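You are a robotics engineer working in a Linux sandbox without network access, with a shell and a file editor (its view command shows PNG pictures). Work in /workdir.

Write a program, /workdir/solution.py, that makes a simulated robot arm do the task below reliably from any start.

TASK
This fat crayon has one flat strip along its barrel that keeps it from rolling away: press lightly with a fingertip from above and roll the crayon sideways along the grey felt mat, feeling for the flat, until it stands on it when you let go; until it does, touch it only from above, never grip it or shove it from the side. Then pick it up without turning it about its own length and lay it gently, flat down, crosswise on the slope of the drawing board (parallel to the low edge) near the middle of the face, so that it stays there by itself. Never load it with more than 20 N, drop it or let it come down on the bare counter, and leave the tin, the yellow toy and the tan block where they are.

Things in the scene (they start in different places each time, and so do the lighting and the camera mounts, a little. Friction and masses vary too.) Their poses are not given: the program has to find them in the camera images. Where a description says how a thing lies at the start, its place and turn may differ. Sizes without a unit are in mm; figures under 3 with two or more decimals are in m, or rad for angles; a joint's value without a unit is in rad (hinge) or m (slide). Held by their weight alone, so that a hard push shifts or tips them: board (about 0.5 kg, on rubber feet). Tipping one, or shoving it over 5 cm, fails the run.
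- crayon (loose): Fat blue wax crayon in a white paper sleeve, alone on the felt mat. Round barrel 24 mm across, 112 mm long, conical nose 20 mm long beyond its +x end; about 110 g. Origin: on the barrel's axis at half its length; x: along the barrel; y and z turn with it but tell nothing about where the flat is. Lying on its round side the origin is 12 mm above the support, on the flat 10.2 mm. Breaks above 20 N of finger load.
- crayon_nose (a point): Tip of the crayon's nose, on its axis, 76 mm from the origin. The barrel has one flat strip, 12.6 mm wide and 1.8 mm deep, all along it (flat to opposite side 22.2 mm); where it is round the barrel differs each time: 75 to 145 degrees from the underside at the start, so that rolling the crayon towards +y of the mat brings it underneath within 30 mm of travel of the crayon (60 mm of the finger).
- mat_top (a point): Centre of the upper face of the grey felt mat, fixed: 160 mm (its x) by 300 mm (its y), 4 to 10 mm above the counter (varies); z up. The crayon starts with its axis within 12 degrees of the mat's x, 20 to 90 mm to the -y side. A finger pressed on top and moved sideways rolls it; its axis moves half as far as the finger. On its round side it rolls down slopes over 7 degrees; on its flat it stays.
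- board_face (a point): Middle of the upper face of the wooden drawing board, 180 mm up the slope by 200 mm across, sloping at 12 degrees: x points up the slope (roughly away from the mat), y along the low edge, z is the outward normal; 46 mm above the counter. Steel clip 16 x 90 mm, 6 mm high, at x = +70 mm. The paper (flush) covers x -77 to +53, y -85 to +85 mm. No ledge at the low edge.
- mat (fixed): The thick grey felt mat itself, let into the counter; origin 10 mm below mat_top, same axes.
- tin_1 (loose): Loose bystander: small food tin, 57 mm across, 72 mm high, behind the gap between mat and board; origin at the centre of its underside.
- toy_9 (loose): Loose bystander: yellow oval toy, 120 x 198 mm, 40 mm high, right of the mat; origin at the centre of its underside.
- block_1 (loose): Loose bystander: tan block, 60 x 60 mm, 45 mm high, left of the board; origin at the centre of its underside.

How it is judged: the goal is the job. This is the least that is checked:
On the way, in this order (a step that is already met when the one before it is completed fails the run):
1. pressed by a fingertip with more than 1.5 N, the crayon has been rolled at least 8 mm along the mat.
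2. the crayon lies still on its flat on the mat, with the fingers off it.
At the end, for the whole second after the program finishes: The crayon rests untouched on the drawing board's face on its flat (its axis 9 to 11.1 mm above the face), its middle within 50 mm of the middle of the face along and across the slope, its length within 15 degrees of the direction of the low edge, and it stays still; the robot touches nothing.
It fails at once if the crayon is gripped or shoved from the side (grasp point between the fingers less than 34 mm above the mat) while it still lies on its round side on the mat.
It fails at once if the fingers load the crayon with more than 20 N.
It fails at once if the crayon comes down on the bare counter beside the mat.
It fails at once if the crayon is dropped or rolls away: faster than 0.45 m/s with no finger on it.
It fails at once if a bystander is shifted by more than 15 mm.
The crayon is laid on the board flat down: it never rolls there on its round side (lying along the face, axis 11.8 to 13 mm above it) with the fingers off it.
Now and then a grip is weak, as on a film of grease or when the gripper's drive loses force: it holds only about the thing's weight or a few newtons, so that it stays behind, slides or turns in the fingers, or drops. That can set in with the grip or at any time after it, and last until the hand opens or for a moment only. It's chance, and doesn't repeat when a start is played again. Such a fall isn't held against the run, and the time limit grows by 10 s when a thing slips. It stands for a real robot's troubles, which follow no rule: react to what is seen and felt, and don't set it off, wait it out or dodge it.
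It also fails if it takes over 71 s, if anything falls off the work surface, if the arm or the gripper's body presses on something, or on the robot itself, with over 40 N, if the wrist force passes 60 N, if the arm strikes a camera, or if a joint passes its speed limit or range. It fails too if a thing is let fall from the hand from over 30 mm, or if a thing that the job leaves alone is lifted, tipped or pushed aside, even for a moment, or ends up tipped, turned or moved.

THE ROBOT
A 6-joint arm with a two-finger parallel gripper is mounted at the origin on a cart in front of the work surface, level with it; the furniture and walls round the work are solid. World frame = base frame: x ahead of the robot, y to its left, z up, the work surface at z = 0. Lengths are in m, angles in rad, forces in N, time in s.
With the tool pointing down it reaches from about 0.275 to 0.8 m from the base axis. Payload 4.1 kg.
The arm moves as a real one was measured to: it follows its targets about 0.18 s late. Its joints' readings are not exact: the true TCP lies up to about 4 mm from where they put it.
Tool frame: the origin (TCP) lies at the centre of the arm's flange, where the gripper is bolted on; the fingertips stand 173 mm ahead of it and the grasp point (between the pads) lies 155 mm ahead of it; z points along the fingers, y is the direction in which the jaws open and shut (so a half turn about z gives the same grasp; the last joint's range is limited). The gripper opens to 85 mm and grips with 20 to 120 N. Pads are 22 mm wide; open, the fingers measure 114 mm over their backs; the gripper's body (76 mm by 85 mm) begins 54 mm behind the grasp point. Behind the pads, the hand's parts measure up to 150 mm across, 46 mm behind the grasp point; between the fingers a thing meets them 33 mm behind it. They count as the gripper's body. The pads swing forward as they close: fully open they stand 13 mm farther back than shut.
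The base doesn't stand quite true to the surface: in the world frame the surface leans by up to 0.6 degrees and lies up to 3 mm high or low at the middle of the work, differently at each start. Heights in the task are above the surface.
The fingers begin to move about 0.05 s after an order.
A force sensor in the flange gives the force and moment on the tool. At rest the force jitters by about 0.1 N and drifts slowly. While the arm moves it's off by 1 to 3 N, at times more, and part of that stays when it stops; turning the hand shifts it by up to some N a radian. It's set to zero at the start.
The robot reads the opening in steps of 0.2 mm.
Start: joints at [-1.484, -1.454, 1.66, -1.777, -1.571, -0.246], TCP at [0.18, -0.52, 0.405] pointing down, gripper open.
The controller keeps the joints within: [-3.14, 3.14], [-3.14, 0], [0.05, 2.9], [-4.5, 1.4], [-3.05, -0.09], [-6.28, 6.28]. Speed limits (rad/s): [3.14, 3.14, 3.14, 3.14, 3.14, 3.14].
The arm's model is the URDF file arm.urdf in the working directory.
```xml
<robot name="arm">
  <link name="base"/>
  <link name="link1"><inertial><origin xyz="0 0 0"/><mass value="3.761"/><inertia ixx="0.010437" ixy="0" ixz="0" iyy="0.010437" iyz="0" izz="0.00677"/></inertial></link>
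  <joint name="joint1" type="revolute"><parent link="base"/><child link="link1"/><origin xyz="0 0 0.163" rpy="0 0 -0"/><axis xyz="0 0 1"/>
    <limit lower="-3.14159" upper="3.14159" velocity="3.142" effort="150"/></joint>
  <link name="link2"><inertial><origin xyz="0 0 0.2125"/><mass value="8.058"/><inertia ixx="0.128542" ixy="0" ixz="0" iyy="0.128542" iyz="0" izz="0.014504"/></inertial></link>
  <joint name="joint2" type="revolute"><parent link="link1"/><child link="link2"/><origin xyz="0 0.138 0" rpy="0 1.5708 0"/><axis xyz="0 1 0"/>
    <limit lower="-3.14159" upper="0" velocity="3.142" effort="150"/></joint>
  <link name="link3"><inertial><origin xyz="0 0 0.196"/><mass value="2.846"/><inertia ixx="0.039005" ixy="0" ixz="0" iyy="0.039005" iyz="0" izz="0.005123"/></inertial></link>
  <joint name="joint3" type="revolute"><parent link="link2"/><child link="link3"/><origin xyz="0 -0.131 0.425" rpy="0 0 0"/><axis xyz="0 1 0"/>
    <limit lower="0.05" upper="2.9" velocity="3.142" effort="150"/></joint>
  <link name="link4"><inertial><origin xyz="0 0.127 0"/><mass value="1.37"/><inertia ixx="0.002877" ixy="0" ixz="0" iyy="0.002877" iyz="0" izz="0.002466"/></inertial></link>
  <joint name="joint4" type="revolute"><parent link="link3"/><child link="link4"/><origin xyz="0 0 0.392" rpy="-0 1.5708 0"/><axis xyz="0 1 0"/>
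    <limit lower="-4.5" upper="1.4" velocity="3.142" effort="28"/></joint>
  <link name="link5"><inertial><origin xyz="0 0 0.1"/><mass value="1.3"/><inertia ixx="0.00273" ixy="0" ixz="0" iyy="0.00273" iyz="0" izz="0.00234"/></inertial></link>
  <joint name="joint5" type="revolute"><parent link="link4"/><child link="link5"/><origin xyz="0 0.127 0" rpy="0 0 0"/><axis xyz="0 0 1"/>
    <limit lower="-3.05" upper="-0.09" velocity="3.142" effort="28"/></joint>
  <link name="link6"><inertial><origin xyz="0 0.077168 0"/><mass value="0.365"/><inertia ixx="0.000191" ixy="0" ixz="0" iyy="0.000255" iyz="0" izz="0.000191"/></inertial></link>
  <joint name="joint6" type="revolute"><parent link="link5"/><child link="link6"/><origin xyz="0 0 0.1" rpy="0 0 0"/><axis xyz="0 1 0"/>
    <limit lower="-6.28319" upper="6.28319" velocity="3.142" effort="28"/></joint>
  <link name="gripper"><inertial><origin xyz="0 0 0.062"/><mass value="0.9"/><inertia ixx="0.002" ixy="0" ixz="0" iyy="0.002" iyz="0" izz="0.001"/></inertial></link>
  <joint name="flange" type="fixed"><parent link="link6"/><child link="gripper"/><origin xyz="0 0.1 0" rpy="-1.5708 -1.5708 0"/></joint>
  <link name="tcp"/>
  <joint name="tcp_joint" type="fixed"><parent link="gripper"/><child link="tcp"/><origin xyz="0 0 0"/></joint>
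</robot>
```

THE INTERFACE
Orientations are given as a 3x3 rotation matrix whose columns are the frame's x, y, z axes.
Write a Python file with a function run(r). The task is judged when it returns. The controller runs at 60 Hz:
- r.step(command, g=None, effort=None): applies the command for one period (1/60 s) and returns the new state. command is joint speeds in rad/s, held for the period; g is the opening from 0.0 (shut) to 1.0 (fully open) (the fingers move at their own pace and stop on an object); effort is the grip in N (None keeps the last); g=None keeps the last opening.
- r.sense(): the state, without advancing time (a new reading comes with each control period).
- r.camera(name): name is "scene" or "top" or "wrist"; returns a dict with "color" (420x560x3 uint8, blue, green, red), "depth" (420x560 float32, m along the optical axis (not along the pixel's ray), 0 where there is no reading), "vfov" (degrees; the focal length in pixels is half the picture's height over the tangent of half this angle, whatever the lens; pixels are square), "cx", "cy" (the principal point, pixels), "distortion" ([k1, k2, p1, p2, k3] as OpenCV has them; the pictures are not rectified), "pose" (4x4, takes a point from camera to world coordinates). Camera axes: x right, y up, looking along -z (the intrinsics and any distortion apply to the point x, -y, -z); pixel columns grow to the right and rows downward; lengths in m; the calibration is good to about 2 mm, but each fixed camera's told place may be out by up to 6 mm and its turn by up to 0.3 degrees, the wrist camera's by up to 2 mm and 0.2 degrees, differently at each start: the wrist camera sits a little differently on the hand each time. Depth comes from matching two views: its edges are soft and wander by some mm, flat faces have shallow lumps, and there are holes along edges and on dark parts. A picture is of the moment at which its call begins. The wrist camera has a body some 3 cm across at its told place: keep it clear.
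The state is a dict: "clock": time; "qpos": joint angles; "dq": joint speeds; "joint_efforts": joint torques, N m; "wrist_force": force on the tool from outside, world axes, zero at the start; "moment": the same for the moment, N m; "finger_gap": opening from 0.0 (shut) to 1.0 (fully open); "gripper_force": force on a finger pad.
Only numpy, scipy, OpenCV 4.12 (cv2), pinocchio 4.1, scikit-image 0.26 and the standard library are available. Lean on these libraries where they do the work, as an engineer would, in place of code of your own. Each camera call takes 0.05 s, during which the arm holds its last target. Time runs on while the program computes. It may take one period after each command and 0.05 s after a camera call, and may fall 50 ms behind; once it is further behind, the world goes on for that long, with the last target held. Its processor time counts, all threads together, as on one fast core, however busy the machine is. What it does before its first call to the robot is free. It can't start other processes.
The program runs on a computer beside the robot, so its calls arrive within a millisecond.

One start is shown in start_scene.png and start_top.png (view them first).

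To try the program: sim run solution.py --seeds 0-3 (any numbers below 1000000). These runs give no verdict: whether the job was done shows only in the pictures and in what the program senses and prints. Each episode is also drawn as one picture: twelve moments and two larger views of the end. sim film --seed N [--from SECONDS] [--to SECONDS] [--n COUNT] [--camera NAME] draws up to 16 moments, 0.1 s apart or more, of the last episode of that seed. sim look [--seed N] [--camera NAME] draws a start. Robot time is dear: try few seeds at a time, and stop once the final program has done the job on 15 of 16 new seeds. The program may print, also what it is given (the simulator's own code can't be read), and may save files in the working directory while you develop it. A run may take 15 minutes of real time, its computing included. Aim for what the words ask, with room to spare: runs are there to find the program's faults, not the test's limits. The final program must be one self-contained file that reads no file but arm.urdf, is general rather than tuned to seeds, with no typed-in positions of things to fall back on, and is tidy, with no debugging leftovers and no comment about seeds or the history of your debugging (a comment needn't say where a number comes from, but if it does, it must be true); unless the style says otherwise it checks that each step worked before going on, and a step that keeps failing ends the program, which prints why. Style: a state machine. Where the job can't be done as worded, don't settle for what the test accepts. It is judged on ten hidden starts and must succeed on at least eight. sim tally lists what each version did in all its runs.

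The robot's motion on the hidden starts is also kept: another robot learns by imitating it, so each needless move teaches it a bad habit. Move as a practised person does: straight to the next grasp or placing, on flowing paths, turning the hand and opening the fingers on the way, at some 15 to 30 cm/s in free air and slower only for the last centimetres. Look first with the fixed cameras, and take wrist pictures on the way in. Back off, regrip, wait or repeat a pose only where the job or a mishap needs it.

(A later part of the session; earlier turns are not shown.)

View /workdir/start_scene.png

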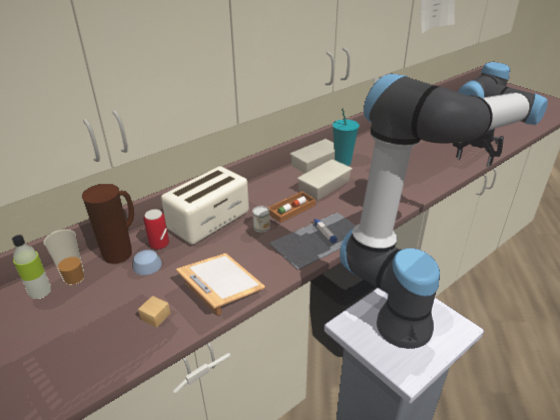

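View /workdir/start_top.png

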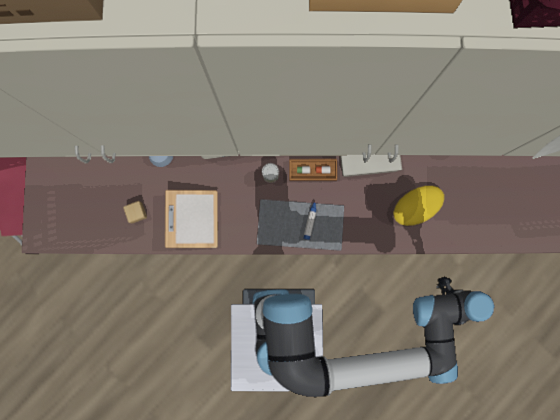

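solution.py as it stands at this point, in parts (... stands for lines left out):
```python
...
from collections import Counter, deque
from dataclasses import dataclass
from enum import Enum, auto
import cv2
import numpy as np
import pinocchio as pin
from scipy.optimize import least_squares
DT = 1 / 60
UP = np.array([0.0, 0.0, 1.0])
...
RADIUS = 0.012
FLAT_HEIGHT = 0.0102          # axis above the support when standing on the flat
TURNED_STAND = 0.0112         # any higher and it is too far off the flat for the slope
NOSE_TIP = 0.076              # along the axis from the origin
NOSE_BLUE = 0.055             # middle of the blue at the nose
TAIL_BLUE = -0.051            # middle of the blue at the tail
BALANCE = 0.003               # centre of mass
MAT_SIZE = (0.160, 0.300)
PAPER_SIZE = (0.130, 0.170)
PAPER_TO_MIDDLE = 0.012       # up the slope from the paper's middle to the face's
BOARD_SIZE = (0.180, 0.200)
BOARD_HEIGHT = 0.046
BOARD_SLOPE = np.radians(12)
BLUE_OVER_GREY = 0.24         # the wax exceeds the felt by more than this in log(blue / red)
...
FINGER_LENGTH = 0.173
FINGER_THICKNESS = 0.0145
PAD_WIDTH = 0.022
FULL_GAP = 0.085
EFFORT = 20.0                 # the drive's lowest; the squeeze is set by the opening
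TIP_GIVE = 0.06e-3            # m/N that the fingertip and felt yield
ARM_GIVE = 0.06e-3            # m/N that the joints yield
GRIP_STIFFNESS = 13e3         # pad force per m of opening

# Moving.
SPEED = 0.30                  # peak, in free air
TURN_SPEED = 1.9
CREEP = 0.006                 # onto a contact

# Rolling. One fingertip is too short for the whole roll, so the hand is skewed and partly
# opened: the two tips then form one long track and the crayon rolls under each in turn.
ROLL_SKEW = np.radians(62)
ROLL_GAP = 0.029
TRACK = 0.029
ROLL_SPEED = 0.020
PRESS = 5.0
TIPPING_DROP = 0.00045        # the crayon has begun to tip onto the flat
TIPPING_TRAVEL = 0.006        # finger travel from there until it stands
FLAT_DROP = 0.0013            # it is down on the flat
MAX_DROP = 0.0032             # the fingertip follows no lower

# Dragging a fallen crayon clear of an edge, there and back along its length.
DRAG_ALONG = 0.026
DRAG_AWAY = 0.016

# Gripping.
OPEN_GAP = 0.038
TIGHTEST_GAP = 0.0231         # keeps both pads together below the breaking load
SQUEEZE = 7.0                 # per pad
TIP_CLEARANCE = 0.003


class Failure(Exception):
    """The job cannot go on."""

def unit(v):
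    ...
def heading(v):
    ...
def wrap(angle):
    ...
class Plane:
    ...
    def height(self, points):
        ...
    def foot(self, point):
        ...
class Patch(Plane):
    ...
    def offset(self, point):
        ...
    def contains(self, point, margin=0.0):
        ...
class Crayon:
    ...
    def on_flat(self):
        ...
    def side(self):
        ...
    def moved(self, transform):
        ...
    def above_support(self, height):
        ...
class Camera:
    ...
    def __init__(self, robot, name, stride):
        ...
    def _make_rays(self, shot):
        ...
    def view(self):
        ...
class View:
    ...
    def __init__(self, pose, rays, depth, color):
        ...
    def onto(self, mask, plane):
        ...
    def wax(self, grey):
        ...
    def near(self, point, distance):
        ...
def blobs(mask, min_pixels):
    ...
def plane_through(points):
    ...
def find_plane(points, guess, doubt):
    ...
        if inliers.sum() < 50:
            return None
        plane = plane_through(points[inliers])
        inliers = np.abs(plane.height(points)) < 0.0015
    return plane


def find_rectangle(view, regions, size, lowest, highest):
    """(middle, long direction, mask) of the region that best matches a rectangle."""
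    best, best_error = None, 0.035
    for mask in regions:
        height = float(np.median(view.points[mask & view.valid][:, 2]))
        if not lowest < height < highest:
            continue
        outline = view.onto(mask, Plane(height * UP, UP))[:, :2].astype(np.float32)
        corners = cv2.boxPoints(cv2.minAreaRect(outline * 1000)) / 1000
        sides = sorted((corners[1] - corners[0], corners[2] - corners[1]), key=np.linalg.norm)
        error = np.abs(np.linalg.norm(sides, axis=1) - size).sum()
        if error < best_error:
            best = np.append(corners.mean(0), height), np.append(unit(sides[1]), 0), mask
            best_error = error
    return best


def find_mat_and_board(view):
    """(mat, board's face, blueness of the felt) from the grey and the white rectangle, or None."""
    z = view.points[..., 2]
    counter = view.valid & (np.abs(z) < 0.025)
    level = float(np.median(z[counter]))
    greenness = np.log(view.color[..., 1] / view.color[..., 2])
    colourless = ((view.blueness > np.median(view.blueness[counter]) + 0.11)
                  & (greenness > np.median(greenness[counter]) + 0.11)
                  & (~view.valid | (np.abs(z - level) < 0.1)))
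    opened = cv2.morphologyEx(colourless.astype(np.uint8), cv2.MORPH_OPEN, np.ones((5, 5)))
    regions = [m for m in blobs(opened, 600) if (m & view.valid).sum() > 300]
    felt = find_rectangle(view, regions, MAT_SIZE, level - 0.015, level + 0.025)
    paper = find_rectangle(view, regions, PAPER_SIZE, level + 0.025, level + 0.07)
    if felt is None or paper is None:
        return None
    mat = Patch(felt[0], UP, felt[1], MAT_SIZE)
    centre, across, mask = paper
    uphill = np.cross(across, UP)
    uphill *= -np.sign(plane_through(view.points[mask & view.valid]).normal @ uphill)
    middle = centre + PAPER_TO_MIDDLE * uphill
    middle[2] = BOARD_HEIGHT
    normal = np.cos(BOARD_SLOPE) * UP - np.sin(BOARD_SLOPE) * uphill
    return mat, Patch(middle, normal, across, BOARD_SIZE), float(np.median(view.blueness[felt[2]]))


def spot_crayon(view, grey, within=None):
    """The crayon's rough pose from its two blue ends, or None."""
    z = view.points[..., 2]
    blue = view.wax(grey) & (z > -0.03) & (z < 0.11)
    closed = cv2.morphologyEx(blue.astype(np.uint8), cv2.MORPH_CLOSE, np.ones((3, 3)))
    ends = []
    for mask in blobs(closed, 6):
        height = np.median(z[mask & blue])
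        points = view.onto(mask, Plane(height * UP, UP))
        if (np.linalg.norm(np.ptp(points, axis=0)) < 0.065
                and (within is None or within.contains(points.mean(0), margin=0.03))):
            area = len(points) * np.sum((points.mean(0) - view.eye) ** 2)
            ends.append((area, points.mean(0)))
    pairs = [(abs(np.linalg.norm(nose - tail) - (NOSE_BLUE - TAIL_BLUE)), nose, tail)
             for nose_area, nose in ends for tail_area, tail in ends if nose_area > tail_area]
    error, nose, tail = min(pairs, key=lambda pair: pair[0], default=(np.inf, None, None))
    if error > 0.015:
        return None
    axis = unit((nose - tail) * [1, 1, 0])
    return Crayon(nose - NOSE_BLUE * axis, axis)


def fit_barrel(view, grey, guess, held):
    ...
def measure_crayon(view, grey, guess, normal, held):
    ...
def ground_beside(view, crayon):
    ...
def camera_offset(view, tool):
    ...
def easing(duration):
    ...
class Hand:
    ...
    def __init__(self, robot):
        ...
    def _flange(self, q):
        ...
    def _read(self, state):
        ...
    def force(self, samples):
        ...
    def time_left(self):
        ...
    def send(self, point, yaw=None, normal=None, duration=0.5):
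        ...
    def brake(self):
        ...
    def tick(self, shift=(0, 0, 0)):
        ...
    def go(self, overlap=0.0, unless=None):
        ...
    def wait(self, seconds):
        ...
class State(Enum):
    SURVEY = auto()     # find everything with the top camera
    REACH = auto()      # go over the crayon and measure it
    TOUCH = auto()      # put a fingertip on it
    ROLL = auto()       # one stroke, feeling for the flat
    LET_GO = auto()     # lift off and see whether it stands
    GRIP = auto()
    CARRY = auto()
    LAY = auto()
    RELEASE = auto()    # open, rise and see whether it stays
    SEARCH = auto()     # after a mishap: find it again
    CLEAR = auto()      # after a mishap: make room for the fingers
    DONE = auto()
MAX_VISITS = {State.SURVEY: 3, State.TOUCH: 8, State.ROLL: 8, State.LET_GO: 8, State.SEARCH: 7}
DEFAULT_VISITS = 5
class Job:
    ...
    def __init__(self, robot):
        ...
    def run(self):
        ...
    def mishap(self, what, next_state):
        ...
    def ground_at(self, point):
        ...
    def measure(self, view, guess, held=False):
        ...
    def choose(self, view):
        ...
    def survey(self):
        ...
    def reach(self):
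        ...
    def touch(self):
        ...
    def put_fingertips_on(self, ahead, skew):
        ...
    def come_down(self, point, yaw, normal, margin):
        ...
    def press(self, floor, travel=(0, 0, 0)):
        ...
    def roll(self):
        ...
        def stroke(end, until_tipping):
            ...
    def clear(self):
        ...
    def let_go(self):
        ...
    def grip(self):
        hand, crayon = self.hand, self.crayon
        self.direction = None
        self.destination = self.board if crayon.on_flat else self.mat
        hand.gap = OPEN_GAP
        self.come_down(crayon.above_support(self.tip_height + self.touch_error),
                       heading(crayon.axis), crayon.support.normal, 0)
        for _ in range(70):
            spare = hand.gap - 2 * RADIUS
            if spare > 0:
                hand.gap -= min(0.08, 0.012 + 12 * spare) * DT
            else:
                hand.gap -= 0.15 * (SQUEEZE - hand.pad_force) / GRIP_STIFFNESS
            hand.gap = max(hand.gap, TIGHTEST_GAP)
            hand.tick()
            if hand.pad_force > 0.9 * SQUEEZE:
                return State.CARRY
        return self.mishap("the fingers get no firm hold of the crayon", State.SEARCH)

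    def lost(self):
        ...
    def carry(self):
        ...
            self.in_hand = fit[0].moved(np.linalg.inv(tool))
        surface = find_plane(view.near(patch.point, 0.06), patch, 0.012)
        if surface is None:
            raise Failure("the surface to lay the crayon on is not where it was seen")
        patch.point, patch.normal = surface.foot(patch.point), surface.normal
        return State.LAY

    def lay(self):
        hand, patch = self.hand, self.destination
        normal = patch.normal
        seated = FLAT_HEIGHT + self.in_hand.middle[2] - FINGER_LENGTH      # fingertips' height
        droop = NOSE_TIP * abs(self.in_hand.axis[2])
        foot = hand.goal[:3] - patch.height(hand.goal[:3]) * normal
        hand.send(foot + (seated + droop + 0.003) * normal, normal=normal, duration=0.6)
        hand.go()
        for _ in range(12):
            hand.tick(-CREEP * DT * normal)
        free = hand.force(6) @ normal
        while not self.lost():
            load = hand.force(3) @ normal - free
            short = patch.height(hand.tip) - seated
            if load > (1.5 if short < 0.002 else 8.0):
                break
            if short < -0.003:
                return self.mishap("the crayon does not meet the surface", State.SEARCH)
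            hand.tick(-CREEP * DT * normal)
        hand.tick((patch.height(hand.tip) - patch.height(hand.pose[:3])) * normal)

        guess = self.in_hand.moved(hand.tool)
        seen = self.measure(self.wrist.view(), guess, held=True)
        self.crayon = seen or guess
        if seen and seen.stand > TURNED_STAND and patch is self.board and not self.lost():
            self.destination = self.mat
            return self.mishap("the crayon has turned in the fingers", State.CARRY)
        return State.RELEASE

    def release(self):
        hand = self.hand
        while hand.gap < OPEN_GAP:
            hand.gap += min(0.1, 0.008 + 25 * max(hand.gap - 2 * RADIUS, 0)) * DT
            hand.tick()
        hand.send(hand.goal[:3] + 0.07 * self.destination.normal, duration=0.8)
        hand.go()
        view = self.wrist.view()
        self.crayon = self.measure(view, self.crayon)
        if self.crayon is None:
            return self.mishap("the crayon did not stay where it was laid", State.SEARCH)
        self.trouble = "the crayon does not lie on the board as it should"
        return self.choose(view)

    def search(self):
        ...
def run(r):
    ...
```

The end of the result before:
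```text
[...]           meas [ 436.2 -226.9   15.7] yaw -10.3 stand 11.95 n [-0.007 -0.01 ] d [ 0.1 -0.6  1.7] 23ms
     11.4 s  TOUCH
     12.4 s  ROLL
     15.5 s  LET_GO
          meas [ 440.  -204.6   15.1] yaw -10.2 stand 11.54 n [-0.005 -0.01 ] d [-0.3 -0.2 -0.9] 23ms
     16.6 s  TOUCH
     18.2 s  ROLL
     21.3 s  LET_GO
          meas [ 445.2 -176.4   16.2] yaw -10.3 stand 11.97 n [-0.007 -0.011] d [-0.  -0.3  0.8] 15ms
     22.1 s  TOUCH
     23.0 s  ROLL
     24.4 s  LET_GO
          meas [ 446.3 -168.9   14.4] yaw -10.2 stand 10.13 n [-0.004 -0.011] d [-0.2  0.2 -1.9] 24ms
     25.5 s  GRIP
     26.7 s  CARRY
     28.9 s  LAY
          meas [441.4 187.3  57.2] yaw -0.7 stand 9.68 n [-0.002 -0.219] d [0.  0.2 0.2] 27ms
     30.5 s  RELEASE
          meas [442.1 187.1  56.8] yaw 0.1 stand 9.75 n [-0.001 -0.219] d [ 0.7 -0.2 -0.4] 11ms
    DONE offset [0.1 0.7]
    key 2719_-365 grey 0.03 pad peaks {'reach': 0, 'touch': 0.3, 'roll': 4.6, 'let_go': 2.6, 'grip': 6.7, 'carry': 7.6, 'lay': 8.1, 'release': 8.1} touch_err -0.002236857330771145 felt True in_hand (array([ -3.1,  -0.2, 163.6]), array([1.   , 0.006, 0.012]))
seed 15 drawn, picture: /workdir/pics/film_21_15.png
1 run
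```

```bash
cd /workdir; python3 - <<'E'
s=open('solution.py').read()
def rep(a,b):
    global s
    assert s.count(a)==1,(s.count(a),a); s=s.replace(a,b)
def between(a,b,new):
    global s
    i=s.index(a);j=s.index(b,i); s=s[:i]+new+s[j:]
rep("TIGHTEST_GAP = 0.0231         # keeps both pads together below the breaking load","MAX_PINCH = 0.0008            # opening less width: keeps both pads together under 20 N")
rep("# opening less width:","# width less opening:")
rep("SQUEEZE = 7.0 ","SQUEEZE = 5.5 ")
rep("CREEP = 0.006                 # onto a contact","CREEP = 0.006                 # onto the crayon\nLAY_SPEED = 0.004             # onto the board")
rep("        for _ in range(70):\n","        width = RADIUS + (RADIUS if crayon.on_flat else FLAT_HEIGHT)\n        for _ in range(90):\n")
rep("max(hand.gap, TIGHTEST_GAP)","max(hand.gap, width - MAX_PINCH)")
rep("(seated + droop + 0.003)","(seated + droop + 0.0015)")
i=s.index("    def lay(self)");j=s.index("    def release")
s=s[:i]+s[i:j].replace("CREEP","LAY_SPEED")+s[j:]
rep('''    best, best_error = None, 0.035
    for mask in regions:
        height = float(np.median(view.points[mask & view.valid][:, 2]))
        if not lowest < height < highest:
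            continue
''','''    z = view.points[..., 2]
    level = view.valid & (z > lowest) & (z < highest)
    level = cv2.morphologyEx(level.astype(np.uint8), cv2.MORPH_CLOSE, np.ones((5, 5)))
    regions = cv2.morphologyEx(level * colour, cv2.MORPH_OPEN, np.ones((5, 5)))
    best, best_error = None, 0.035
    for mask in blobs(regions, 600):
        height = float(np.median(z[mask & view.valid]))
''')
rep('''def find_rectangle(view, regions, size, lowest, highest):
    """(middle, long direction, mask) of the region that best matches a rectangle."""''','''def find_rectangle(view, colour, size, lowest, highest):
    """(middle, long direction, mask) of a rectangle of that colour, size and height, or None."""''')
between("                  & (greenness > np.median(greenness[counter]) + 0.11)","    if felt is None",'''                  & (greenness > np.median(greenness[counter]) + 0.11))
    felt = find_rectangle(view, colourless, MAT_SIZE, level - 0.025, level + 0.04)
    paper = find_rectangle(view, colourless, PAPER_SIZE, level + 0.01, level + 0.085)
''')
open('solution.py','w').write(s)
E
python3 - <<'E'
import pickle,glob
from solution import *
np.set_printoptions(precision=3,suppress=True)
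class Fake:
    def __init__(s,o):s.o=o
    def camera(s,n):return s.o
for f in sorted(glob.glob('d/run*')):
    o=pickle.load(open(f,'rb'))
    v=Camera(Fake(o['shots'][0]),'t',1).view();m,b,grey=find_mat_and_board(v)
    L=[l for l in o['log'] if l['tag']=='lay']
    print(m.point,b.point,b.normal,L and (round(L[0]['g']*85,2),round(L[0]['gripper_force'],2)))
E
cat solution.py
```

```text
[ 0.46  -0.245  0.014] [0.452 0.165 0.046] [ 0.008 -0.208  0.978] (23.21, 7.38)
[ 0.439 -0.157  0.004] [0.452 0.149 0.046] [-0.041 -0.204  0.978] (23.2, 7.34)
[ 0.431 -0.221  0.003] [0.439 0.151 0.046] [ 0.005 -0.208  0.978] (23.21, 7.41)
[ 0.432 -0.181  0.001] [0.439 0.192 0.046] [ 0.    -0.208  0.978] (23.21, 7.42)
[ 0.424 -0.191  0.009] [0.43  0.171 0.046] [-0.012 -0.208  0.978] (23.21, 7.45)
[ 0.45  -0.18   0.011] [0.452 0.138 0.046] [-0.033 -0.205  0.978] (23.21, 7.42)
[ 0.43  -0.17   0.012] [0.425 0.226 0.046] [-0.011 -0.208  0.978] (23.22, 7.38)
[ 0.464 -0.104  0.013] [0.472 0.298 0.046] [-0.012 -0.208  0.978] (23.21, 7.43)
[ 0.458 -0.16   0.01 ] [0.451 0.17  0.046] [-0.026 -0.206  0.978] (23.21, 7.44)
[ 0.456 -0.143  0.015] [0.443 0.22  0.046] [-0.048 -0.202  0.978] (23.21, 7.46)
[ 0.433 -0.113  0.01 ] [0.435 0.315 0.046] [-0.002 -0.208  0.978] (23.21, 7.43)
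[ 0.472 -0.191  0.01 ] [0.476 0.143 0.046] [-0.043 -0.204  0.978] (23.21, 7.42)
[ 0.43  -0.199  0.006] [0.422 0.21  0.046] [-0.007 -0.208  0.978] (23.21, 7.45)
[ 0.442 -0.064  0.004] [0.428 0.294 0.046] [-0.021 -0.207  0.978] (23.21, 7.42)
"""Roll a crayon onto its flat with a fingertip, then lay it across the drawing board.

A state machine: see Job. Lengths are in m, angles in rad, forces in N, world frame.
"""
from collections import Counter, deque
from dataclasses import dataclass
from enum import Enum, auto

import cv2
import numpy as np
import pinocchio as pin
from scipy.optimize import least_squares

DT = 1 / 60
UP = np.array([0.0, 0.0, 1.0])

# The things.
RADIUS = 0.012
FLAT_HEIGHT = 0.0102          # axis above the support when standing on the flat
TURNED_STAND = 0.0112         # any higher and it is too far off the flat for the slope
NOSE_TIP = 0.076              # along the axis from the origin
NOSE_BLUE = 0.055             # middle of the blue at the nose
TAIL_BLUE = -0.051            # middle of the blue at the tail
BALANCE = 0.003               # centre of mass
MAT_SIZE = (0.160, 0.300)
PAPER_SIZE = (0.130, 0.170)
PAPER_TO_MIDDLE = 0.012       # up the slope from the paper's middle to the face's
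BOARD_SIZE = (0.180, 0.200)
BOARD_HEIGHT = 0.046
BOARD_SLOPE = np.radians(12)
BLUE_OVER_GREY = 0.24         # the wax exceeds the felt by more than this in log(blue / red)

# The hand.
FINGER_LENGTH = 0.173
FINGER_THICKNESS = 0.0145
PAD_WIDTH = 0.022
FULL_GAP = 0.085
EFFORT = 20.0                 # the drive's lowest; the squeeze is set by the opening
TIP_GIVE = 0.06e-3            # m/N that the fingertip and felt yield
ARM_GIVE = 0.06e-3            # m/N that the joints yield
GRIP_STIFFNESS = 13e3         # pad force per m of opening

# Moving.
SPEED = 0.30                  # peak, in free air
TURN_SPEED = 1.9
CREEP = 0.006                 # onto the crayon
LAY_SPEED = 0.004             # onto the board

# Rolling. One fingertip is too short for the whole roll, so the hand is skewed and partly
# opened: the two tips then form one long track and the crayon rolls under each in turn.
ROLL_SKEW = np.radians(62)
ROLL_GAP = 0.029
TRACK = 0.029
ROLL_SPEED = 0.020
PRESS = 5.0
TIPPING_DROP = 0.00045        # the crayon has begun to tip onto the flat
TIPPING_TRAVEL = 0.006        # finger travel from there until it stands
FLAT_DROP = 0.0013            # it is down on the flat
MAX_DROP = 0.0032             # the fingertip follows no lower

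# Dragging a fallen crayon clear of an edge, there and back along its length.
DRAG_ALONG = 0.026
DRAG_AWAY = 0.016

# Gripping.
OPEN_GAP = 0.038
MAX_PINCH = 0.0008            # width less opening: keeps both pads together under 20 N
SQUEEZE = 5.5                 # per pad
TIP_CLEARANCE = 0.003


class Failure(Exception):
    """The job cannot go on."""


def unit(v):
    return v / np.linalg.norm(v)


def heading(v):
    return np.arctan2(v[1], v[0])


def wrap(angle):
    return (angle + np.pi) % (2 * np.pi) - np.pi


# ---------------------------------------------------------------- seeing

@dataclass
class Plane:
    point: np.ndarray
    normal: np.ndarray

    def height(self, points):
        return (points - self.point) @ self.normal

    def foot(self, point):
        """The point of the plane vertically below or above the given one."""
        return point - UP * self.height(point) / self.normal[2]


@dataclass
class Patch(Plane):
    """A rectangle about `point`; `across` runs along its second, longer side."""
    across: np.ndarray
    size: tuple

    def offset(self, point):
        d = point - self.point
        return np.abs([d @ np.cross(self.across, self.normal), d @ self.across])

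    def contains(self, point, margin=0.0):
        return bool(np.all(self.offset(point) < np.array(self.size) / 2 + margin))


@dataclass
class Crayon:
    middle: np.ndarray
    axis: np.ndarray            # towards the nose
    support: Plane = None
    stand: float = RADIUS       # axis above the support

    @property
    def on_flat(self):
        return FLAT_HEIGHT - 0.0012 < self.stand < FLAT_HEIGHT + 0.0009

    @property
    def side(self):
        """Along the support, to the left of the nose."""
        return unit(np.cross(self.support.normal if self.support else UP, self.axis))

    def moved(self, transform):
        return Crayon(transform[:3, :3] @ self.middle + transform[:3, 3],
                      transform[:3, :3] @ self.axis)

    def above_support(self, height):
        """The point at that height over the support, in line with the centre of mass."""
        point = self.middle + BALANCE * self.axis
        return point + (height - self.support.height(point)) * self.support.normal


class Camera:
    """Turns one camera's pictures into world points."""

    def __init__(self, robot, name, stride):
        self.robot, self.name, self.stride = robot, name, stride
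        self.correction = np.eye(4)
        self.rays = None

    def _make_rays(self, shot):
        h, w = shot["depth"].shape
        f = h / 2 / np.tan(np.radians(shot["vfov"]) / 2)
        k = np.array([[f, 0, shot["cx"]], [0, f, shot["cy"]], [0, 0, 1]])
        uv = np.dstack(np.meshgrid(np.arange(0, w, self.stride), np.arange(0, h, self.stride)))
        xy = cv2.undistortPoints(uv.reshape(-1, 1, 2).astype(np.float32), k,
                                 np.array(shot["distortion"], float)).reshape(uv.shape)
        return np.dstack([xy[..., 0], -xy[..., 1], -np.ones(uv.shape[:2], np.float32)])

    def view(self):
        shot = self.robot.camera(self.name)
        if self.rays is None:
            self.rays = self._make_rays(shot)
        pose = np.array(shot["pose"]) @ self.correction
        keep = np.s_[::self.stride, ::self.stride]
        return View(pose, self.rays, shot["depth"][keep], shot["color"][keep])


class View:
    """One picture. Colours are log ratios, which shadows leave unchanged."""

    def __init__(self, pose, rays, depth, color):
        self.pose = pose
        self.eye = pose[:3, 3]
        self.rays = cv2.transform(rays, pose[:3, :3])
        self.points = self.rays * depth[..., None] + self.eye.astype(np.float32)
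        self.valid = depth > 0
        self.cloud = self.points[self.valid]
        self.color = color.astype(np.float32) + 2
        self.blueness = np.log(self.color[..., 0] / self.color[..., 2])

    def onto(self, mask, plane):
        """Where the rays of the masked pixels meet a plane."""
        rays = self.rays[mask]
        return self.eye - rays * (plane.height(self.eye) / (rays @ plane.normal))[:, None]

    def wax(self, grey):
        """Mask of the clearly blue pixels, given the blueness of the felt in this light."""
        return (self.valid & (self.blueness > grey + BLUE_OVER_GREY)
                & (self.color[..., 0] - self.color[..., 2] > 18))

    def near(self, point, distance):
        return self.cloud[np.linalg.norm(self.cloud - point, axis=1) < distance]


def blobs(mask, min_pixels):
    count, labels, stats, _ = cv2.connectedComponentsWithStats(mask.astype(np.uint8))
    return [labels == i for i in range(1, count) if stats[i, cv2.CC_STAT_AREA] >= min_pixels]


def plane_through(points):
    centre = points.mean(0, dtype=float)
    normal = np.linalg.eigh(np.cov((points - centre).T))[1][:, 0]
    return Plane(centre, normal * np.sign(normal[2]))


def find_plane(points, guess, doubt):
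    """The surface that lies within `doubt` of a guessed plane and nearly along it, or None."""
    height = guess.height(points)
    close = np.abs(height) < doubt
    if close.sum() < 100:
        return None
    inliers = np.abs(height - np.median(height[close])) < 0.0015
    for _ in range(3):
        if inliers.sum() < 50:
            return None
        plane = plane_through(points[inliers])
        inliers = np.abs(plane.height(points)) < 0.0015
    return plane


def find_rectangle(view, colour, size, lowest, highest):
    """(middle, long direction, mask) of a rectangle of that colour, size and height, or None."""
    z = view.points[..., 2]
    level = view.valid & (z > lowest) & (z < highest)
    level = cv2.morphologyEx(level.astype(np.uint8), cv2.MORPH_CLOSE, np.ones((5, 5)))
    regions = cv2.morphologyEx(level * colour, cv2.MORPH_OPEN, np.ones((5, 5)))
    best, best_error = None, 0.035
    for mask in blobs(regions, 600):
        height = float(np.median(z[mask & view.valid]))
        outline = view.onto(mask, Plane(height * UP, UP))[:, :2].astype(np.float32)
        corners = cv2.boxPoints(cv2.minAreaRect(outline * 1000)) / 1000
        sides = sorted((corners[1] - corners[0], corners[2] - corners[1]), key=np.linalg.norm)
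        error = np.abs(np.linalg.norm(sides, axis=1) - size).sum()
        if error < best_error:
            best = np.append(corners.mean(0), height), np.append(unit(sides[1]), 0), mask
            best_error = error
    return best


def find_mat_and_board(view):
    """(mat, board's face, blueness of the felt) from the grey and the white rectangle, or None."""
    z = view.points[..., 2]
    counter = view.valid & (np.abs(z) < 0.025)
    level = float(np.median(z[counter]))
    greenness = np.log(view.color[..., 1] / view.color[..., 2])
    colourless = ((view.blueness > np.median(view.blueness[counter]) + 0.11)
                  & (greenness > np.median(greenness[counter]) + 0.11))
    felt = find_rectangle(view, colourless, MAT_SIZE, level - 0.025, level + 0.04)
    paper = find_rectangle(view, colourless, PAPER_SIZE, level + 0.01, level + 0.085)
    if felt is None or paper is None:
        return None
    mat = Patch(felt[0], UP, felt[1], MAT_SIZE)
    centre, across, mask = paper
    uphill = np.cross(across, UP)
    uphill *= -np.sign(plane_through(view.points[mask & view.valid]).normal @ uphill)
    middle = centre + PAPER_TO_MIDDLE * uphill
    middle[2] = BOARD_HEIGHT
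    normal = np.cos(BOARD_SLOPE) * UP - np.sin(BOARD_SLOPE) * uphill
    return mat, Patch(middle, normal, across, BOARD_SIZE), float(np.median(view.blueness[felt[2]]))


def spot_crayon(view, grey, within=None):
    """The crayon's rough pose from its two blue ends, or None."""
    z = view.points[..., 2]
    blue = view.wax(grey) & (z > -0.03) & (z < 0.11)
    closed = cv2.morphologyEx(blue.astype(np.uint8), cv2.MORPH_CLOSE, np.ones((3, 3)))
    ends = []
    for mask in blobs(closed, 6):
        height = np.median(z[mask & blue])
        points = view.onto(mask, Plane(height * UP, UP))
        if (np.linalg.norm(np.ptp(points, axis=0)) < 0.065
                and (within is None or within.contains(points.mean(0), margin=0.03))):
            area = len(points) * np.sum((points.mean(0) - view.eye) ** 2)
            ends.append((area, points.mean(0)))
    pairs = [(abs(np.linalg.norm(nose - tail) - (NOSE_BLUE - TAIL_BLUE)), nose, tail)
             for nose_area, nose in ends for tail_area, tail in ends if nose_area > tail_area]
    error, nose, tail = min(pairs, key=lambda pair: pair[0], default=(np.inf, None, None))
    if error > 0.015:
        return None
    axis = unit((nose - tail) * [1, 1, 0])
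    return Crayon(nose - NOSE_BLUE * axis, axis)


def fit_barrel(view, grey, guess, held):
    """Fit the crayon near a guess to a wrist view: (crayon, points on its barrel), or None."""
    blue = view.points[view.wax(grey)]
    nose = guess.middle + NOSE_BLUE * guess.axis
    blue = blue[np.linalg.norm(blue - nose, axis=1) < 0.05]
    if len(blue) < 30:
        return None
    nose = np.median(blue, axis=0)
    nose = nose - 0.7 * RADIUS * unit(view.eye - nose)
    axis = unit(nose - guess.middle) if held else guess.axis
    middle = nose - NOSE_BLUE * axis
    cloud = view.near(middle, 0.06)

    for band in (0.005, 0.002, 0.0012):
        side = unit(np.cross(UP, axis))
        frame = np.array([axis, side, np.cross(axis, side)])
        x, y, z = frame @ (cloud - middle).T
        _, eye_y, eye_z = frame @ (view.eye - middle)
        radius = np.hypot(y, z)
        facing = (y * eye_y + z * eye_z) > 0.6 * radius * np.hypot(eye_y, eye_z)
        keep = (facing & (np.abs(radius - RADIUS) < band)
                & (x > (0.012 if held else -0.045)) & (x < 0.052))
        if keep.sum() < 100:
            return None
        x, y, z = (c[keep][::keep.sum() // 800 + 1] for c in (x, y, z))
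        dy, dz, yaw, pitch = least_squares(
            lambda p: np.hypot(y - p[0] - p[2] * x, z - p[1] - p[3] * x) - RADIUS, np.zeros(4),
            loss="soft_l1", f_scale=4e-4, x_scale=[1e-3, 1e-3, 0.03, 0.03], max_nfev=8).x
        middle = middle + np.array([0, dy, dz]) @ frame
        axis = unit(np.array([1, yaw, pitch]) @ frame)

    middle = middle + (np.percentile((blue - middle) @ axis, 99) - NOSE_TIP) * axis
    return Crayon(middle, axis), cloud[keep]


def measure_crayon(view, grey, guess, normal, held):
    """The crayon near a guess, with its support (about `normal`) and its height, or None."""
    fit = fit_barrel(view, grey, guess, held)
    if fit is None:
        return None
    crayon, barrel = fit
    around = view.near(crayon.middle + 0.01 * crayon.axis, 0.07)
    around = around[np.abs((around - crayon.middle) @ crayon.side) > 0.02]
    below = crayon.middle - (RADIUS + FLAT_HEIGHT) / 2 * normal
    plane = find_plane(around, Plane(below, normal), 0.003)
    if plane is None:
        return None
    crayon.support = plane
    crayon.axis = unit(crayon.axis - (crayon.axis @ plane.normal) * plane.normal)

    # The highest axis that any strip of the barrel implies: a flat on top cannot lower it.
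    y = (barrel - crayon.middle) @ crayon.side
    implied = plane.height(barrel) - np.sqrt(np.maximum(RADIUS ** 2 - y ** 2, 0))
    strips = [implied[np.abs(y - at) < 0.0012] for at in np.linspace(-0.006, 0.006, 7)]
    crayon.stand = max((np.median(s) for s in strips if len(s) >= 20), default=RADIUS)
    return crayon


def ground_beside(view, crayon):
    """Heights over the support where the open fingers will come down: (left, right)."""
    around = view.near(crayon.middle, 0.06)
    offset = around - crayon.above_support(0)
    height = crayon.support.height(around)
    abreast = (np.abs(offset @ crayon.axis) < PAD_WIDTH / 2 + 0.002) & (height < 0.036)
< truncated lines 363-519 >
...or = None     # height of a thing as felt less as seen
        self.direction = None       # of the rolling
        self.ready_to_grip = False
        self.tip_height = None      # of the fingertips over the support, to grip
        self.vain_searches = 0
        self.destination = None     # the patch that the crayon is taken to
        self.trouble = "no reason known"

    def run(self):
        state, visits = State.SURVEY, Counter()
        while state is not State.DONE:
            visits[state] += 1
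            if visits[state] > MAX_VISITS.get(state, DEFAULT_VISITS):
                raise Failure(f"{state.name} keeps failing: {self.trouble}")
            print(f"{self.hand.state['clock']:5.1f} s  {state.name}")
            state = getattr(self, state.name.lower())()

    def mishap(self, what, next_state):
        self.trouble = what
        print(f"         {what}")
        return next_state

    def ground_at(self, point):
        return self.board if self.board.contains(point) else self.mat

    def measure(self, view, guess, held=False):
        return measure_crayon(view, self.grey, guess, self.ground_at(guess.middle).normal, held)

    def choose(self, view):
        """The next state for a crayon that has just been measured, lying free."""
        crayon = self.crayon
        if self.mat.contains(crayon.middle) and not crayon.on_flat:
            return State.TOUCH
        if (self.board.contains(crayon.middle) and crayon.on_flat
                and self.board.offset(crayon.middle).max() < 0.035
                and abs(crayon.axis @ self.board.across) > np.cos(np.radians(10))):
            return State.DONE
        left = right = 0.0
        if not self.mat.contains(crayon.middle, margin=-0.035):
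            left, right = ground_beside(view, crayon)
        self.tip_height = max(TIP_CLEARANCE, max(left, right) + 0.0015)
        if self.tip_height > FLAT_HEIGHT / 2:
            self.direction = crayon.side * np.sign(right - left)
            return self.mishap("there is no room for a finger beside the crayon", State.CLEAR)
        return State.GRIP

    def survey(self):
        view = self.top.view()
        found = find_mat_and_board(view)
        if found is None:
            return self.mishap("the mat or the board is not in the top view", State.SURVEY)
        self.mat, self.board, self.grey = found
        self.crayon = spot_crayon(view, self.grey, self.mat)
        if self.crayon is None:
            return self.mishap("the crayon is not seen on the mat", State.SURVEY)

        view, tool = self.wrist.view(), self.hand.tool
        told = np.linalg.inv(tool) @ view.pose
        self.mount = told.copy()
        self.mount[:3, 3] -= camera_offset(view, tool)
        self.wrist.correction = np.linalg.inv(told) @ self.mount
        return State.REACH

    def reach(self):
        hand, guess = self.hand, self.crayon
        to_roll = self.mat.contains(guess.middle)
        hand.gap = ROLL_GAP if to_roll else OPEN_GAP
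        aim = guess.middle - to_roll * TRACK / 2 * guess.side
        hand.send(aim + 0.11 * UP, heading(guess.axis) - to_roll * ROLL_SKEW, UP)
        hand.go(overlap=0.4)
        hand.send(aim + 0.05 * UP, duration=1.0)
        hand.go(overlap=0.6)
        view = self.wrist.view()
        self.crayon = self.measure(view, guess)
        if self.crayon is None:
            return self.mishap("the crayon is not where it was seen", State.SEARCH)
        if self.top_error is None:
            self.top_error = (self.crayon.middle - guess.middle) * [1, 1, 0]
            self.mat.point = self.crayon.support.foot(self.mat.point + self.top_error)
            self.board.point = self.board.point + self.top_error
            return State.TOUCH
        return self.choose(view)

    def touch(self):
        crayon = self.crayon
        inwards = self.mat.point - crayon.middle if self.direction is None else self.direction
        self.direction = crayon.side * np.sign(crayon.side @ inwards)
        if not self.put_fingertips_on(-TRACK / 2, ROLL_SKEW):
            return self.mishap("the fingertip did not meet the crayon", State.SEARCH)
        return State.ROLL

    def put_fingertips_on(self, ahead, skew):
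        """Come down on top of the crayon, the hand `ahead` of its axis; False if not felt."""
        hand, crayon = self.hand, self.crayon
        normal = crayon.support.normal
        top = crayon.stand + RADIUS if crayon.on_flat else 2 * RADIUS
        hand.gap = ROLL_GAP
        self.come_down(crayon.above_support(top) + ahead * self.direction,
                       heading(crayon.axis) - skew, normal,
                       0.002 if self.touch_error is None else self.touch_error + 0.001)
        while hand.pad_force < 0.15:
            if crayon.support.height(hand.tip) < top - 0.007:
                return False
            hand.tick(-CREEP * DT * normal)
        return True

    def come_down(self, point, yaw, normal, margin):
        """Line up over a point, then descend to `margin` short of it, in one flowing move."""
        hand = self.hand
        height = max((hand.goal[:3] - point) @ normal, margin)
        hand.send(point + height * normal, yaw, normal, duration=0.4)
        hand.go(overlap=0.45)
        hand.send(point + margin * normal, duration=0.5 + 5 * (height - margin))
        hand.go()

    def press(self, floor, travel=(0, 0, 0)):
        """One period of pressing while moving by `travel`; returns the crayon's felt height."""
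        hand, support = self.hand, self.crayon.support
        felt = support.height(hand.tip) + TIP_GIVE * 2 * hand.pad_force
        wanted = max(felt, floor) - (TIP_GIVE + ARM_GIVE) * PRESS
        hand.tick(travel + 0.4 * (wanted - support.height(hand.pose[:3])) * support.normal)
        return felt

    def roll(self):
        hand, crayon = self.hand, self.crayon
        start = hand.pose[:3] @ self.direction
        floor = crayon.support.height(hand.tip) - MAX_DROP
        for _ in range(10):
            highest = self.press(floor)
        if self.touch_error is None:
            self.touch_error = highest - 2 * RADIUS

        def stroke(end, until_tipping):
            nonlocal highest
            speed = 0.0 if until_tipping else ROLL_SPEED
            while (left := end - hand.pose[:3] @ self.direction) > 1e-5:
                speed = min(ROLL_SPEED, speed + 0.15 * DT)
                felt = self.press(floor, min(speed * DT, left) * self.direction)
                highest = max(highest, felt)
                if until_tipping and highest - felt > TIPPING_DROP:
                    return True
            return False

        stands = False
        while not stands and stroke(start + 2 * TRACK, until_tipping=True):
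            stroke(hand.tip @ self.direction + TIPPING_TRAVEL, until_tipping=False)
            for period in range(50):
                stands = highest - self.press(floor) > FLAT_DROP
                if period >= 8 and 2 * hand.pad_force > PRESS * (0.35 if stands else 0.8):
                    break
        travel = hand.pose[:3] @ self.direction - start
        crayon.middle = crayon.middle + travel / 2 * self.direction
        self.ready_to_grip = stands
        return State.LET_GO

    def clear(self):
        """Drag the crayon away from an edge, mostly lengthwise so that it slides on its flat."""
        hand, crayon = self.hand, self.crayon
        if not self.put_fingertips_on(0.002, np.pi / 2):
            return self.mishap("the fingertips did not meet the crayon", State.SEARCH)
        floor = crayon.support.height(hand.tip) - MAX_DROP
        for _ in range(10):
            self.press(floor)
        for lengthwise in (DRAG_ALONG, -DRAG_ALONG):
            leg = lengthwise * crayon.axis + DRAG_AWAY / 2 * self.direction
            for share in easing(1.1):
                self.press(floor, share * leg)
        for _ in range(10):
            self.press(floor)
        crayon.middle = crayon.middle + DRAG_AWAY * self.direction
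        self.direction, self.ready_to_grip = None, True
        return State.LET_GO

    def let_go(self):
        hand, guess = self.hand, self.crayon
        hand.send(hand.goal[:3] + 0.014 * guess.support.normal, duration=0.45)
        hand.go(overlap=0.2)
        over = guess.above_support(2 * RADIUS + 0.018)
        if self.ready_to_grip:
            hand.send(over, heading(guess.axis))
            hand.go(overlap=0.6)
            hand.gap = OPEN_GAP
        else:
            hand.send(over, heading(guess.axis) - ROLL_SKEW / 2)
        hand.go()
        view = self.wrist.view()
        self.crayon = self.measure(view, guess)
        if self.crayon is None:
            return self.mishap("the crayon is not where it was rolled to", State.SEARCH)
        if not self.crayon.on_flat:
            self.trouble = "the crayon does not come to stand on its flat"
        return self.choose(view)

    def grip(self):
        hand, crayon = self.hand, self.crayon
        self.direction = None
        self.destination = self.board if crayon.on_flat else self.mat
        hand.gap = OPEN_GAP
        self.come_down(crayon.above_support(self.tip_height + self.touch_error),
                       heading(crayon.axis), crayon.support.normal, 0)
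        width = RADIUS + (RADIUS if crayon.on_flat else FLAT_HEIGHT)
        for _ in range(90):
            spare = hand.gap - 2 * RADIUS
            if spare > 0:
                hand.gap -= min(0.08, 0.012 + 12 * spare) * DT
            else:
                hand.gap -= 0.15 * (SQUEEZE - hand.pad_force) / GRIP_STIFFNESS
            hand.gap = max(hand.gap, width - MAX_PINCH)
            hand.tick()
            if hand.pad_force > 0.9 * SQUEEZE:
                return State.CARRY
        return self.mishap("the fingers get no firm hold of the crayon", State.SEARCH)

    def lost(self):
        return self.hand.pad_force < 0.1

    def carry(self):
        hand, crayon, patch = self.hand, self.crayon, self.destination
        self.in_hand = crayon.moved(np.linalg.inv(hand.tool))
        axis = patch.across if patch is self.board else np.cross(patch.across, UP)
        axis = axis * np.sign(axis @ crayon.axis)
        over = patch.point + BALANCE * axis + 0.03 * patch.normal
        lifted = hand.goal[:3].copy()
        lifted[2] = max(over[2], lifted[2] + 0.03)
        hand.send(lifted, duration=0.8)
        if not hand.go(overlap=0.4, unless=self.lost):
            return self.mishap("the crayon stayed behind", State.SEARCH)
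        hand.send(over, heading(axis), patch.normal)
        if not hand.go(overlap=0.25, unless=self.lost):
            return self.mishap("the crayon slipped out of the fingers", State.SEARCH)
        hand.send(over - 0.012 * patch.normal, duration=0.55)
        hand.go(overlap=0.3)

        view = self.wrist.view()
        if self.lost():
            return self.mishap("the crayon slipped out of the fingers", State.SEARCH)
        tool = view.pose @ np.linalg.inv(self.mount)
        fit = fit_barrel(view, self.grey, self.in_hand.moved(tool), held=True)
        if fit is not None:
            self.in_hand = fit[0].moved(np.linalg.inv(tool))
        surface = find_plane(view.near(patch.point, 0.06), patch, 0.012)
        if surface is None:
            raise Failure("the surface to lay the crayon on is not where it was seen")
        patch.point, patch.normal = surface.foot(patch.point), surface.normal
        return State.LAY

    def lay(self):
        hand, patch = self.hand, self.destination
        normal = patch.normal
        seated = FLAT_HEIGHT + self.in_hand.middle[2] - FINGER_LENGTH      # fingertips' height
        droop = NOSE_TIP * abs(self.in_hand.axis[2])
        foot = hand.goal[:3] - patch.height(hand.goal[:3]) * normal
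        hand.send(foot + (seated + droop + 0.0015) * normal, normal=normal, duration=0.6)
        hand.go()
        for _ in range(12):
            hand.tick(-LAY_SPEED * DT * normal)
        free = hand.force(6) @ normal
        while not self.lost():
            load = hand.force(3) @ normal - free
            short = patch.height(hand.tip) - seated
            if load > (1.5 if short < 0.002 else 8.0):
                break
            if short < -0.003:
                return self.mishap("the crayon does not meet the surface", State.SEARCH)
            hand.tick(-LAY_SPEED * DT * normal)
        hand.tick((patch.height(hand.tip) - patch.height(hand.pose[:3])) * normal)

        guess = self.in_hand.moved(hand.tool)
        seen = self.measure(self.wrist.view(), guess, held=True)
        self.crayon = seen or guess
        if seen and seen.stand > TURNED_STAND and patch is self.board and not self.lost():
            self.destination = self.mat
            return self.mishap("the crayon has turned in the fingers", State.CARRY)
        return State.RELEASE

    def release(self):
        hand = self.hand
        while hand.gap < OPEN_GAP:
            hand.gap += min(0.1, 0.008 + 25 * max(hand.gap - 2 * RADIUS, 0)) * DT
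            hand.tick()
        hand.send(hand.goal[:3] + 0.07 * self.destination.normal, duration=0.8)
        hand.go()
        view = self.wrist.view()
        self.crayon = self.measure(view, self.crayon)
        if self.crayon is None:
            return self.mishap("the crayon did not stay where it was laid", State.SEARCH)
        self.trouble = "the crayon does not lie on the board as it should"
        return self.choose(view)

    def search(self):
        """Look from where the hand is, then from higher up, then with the arm out of the way."""
        hand = self.hand
        hand.brake()
        hand.gap = OPEN_GAP
        hand.go()
        vantage = hand.goal[:3].copy()
        if self.vain_searches == 0:
            vantage[2] = max(vantage[2], self.ground_at(vantage).foot(vantage)[2] + 0.05)
        elif self.vain_searches == 1:
            vantage[2] = 0.17
        else:
            vantage = self.mat.point + 0.2 * unit(self.mat.point - self.board.point)
            vantage[2] = 0.17
        hand.send(vantage)
        hand.go()

        view = self.wrist.view()
        guess = spot_crayon(view, self.grey)
        if guess is None:
            guess = spot_crayon(self.top.view(), self.grey)
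        elif np.linalg.norm((guess.middle - hand.tip)[:2]) < 0.04:
            self.crayon = self.measure(view, guess)
            if self.crayon is not None and self.crayon.on_flat:
                self.vain_searches = 0
                return self.choose(view)
        if guess is None:
            self.vain_searches += 1
            return self.mishap("the crayon is not in sight", State.SEARCH)
        self.crayon, self.vain_searches = guess, 0
        return State.REACH


def run(r):
    cv2.setNumThreads(1)
    job = Job(r)
    try:
        job.run()
        print("Done: the crayon lies on its flat across the board.")
    except Failure as why:
        print(f"Stopped: {why}")
    job.hand.brake()
    job.hand.go()
```

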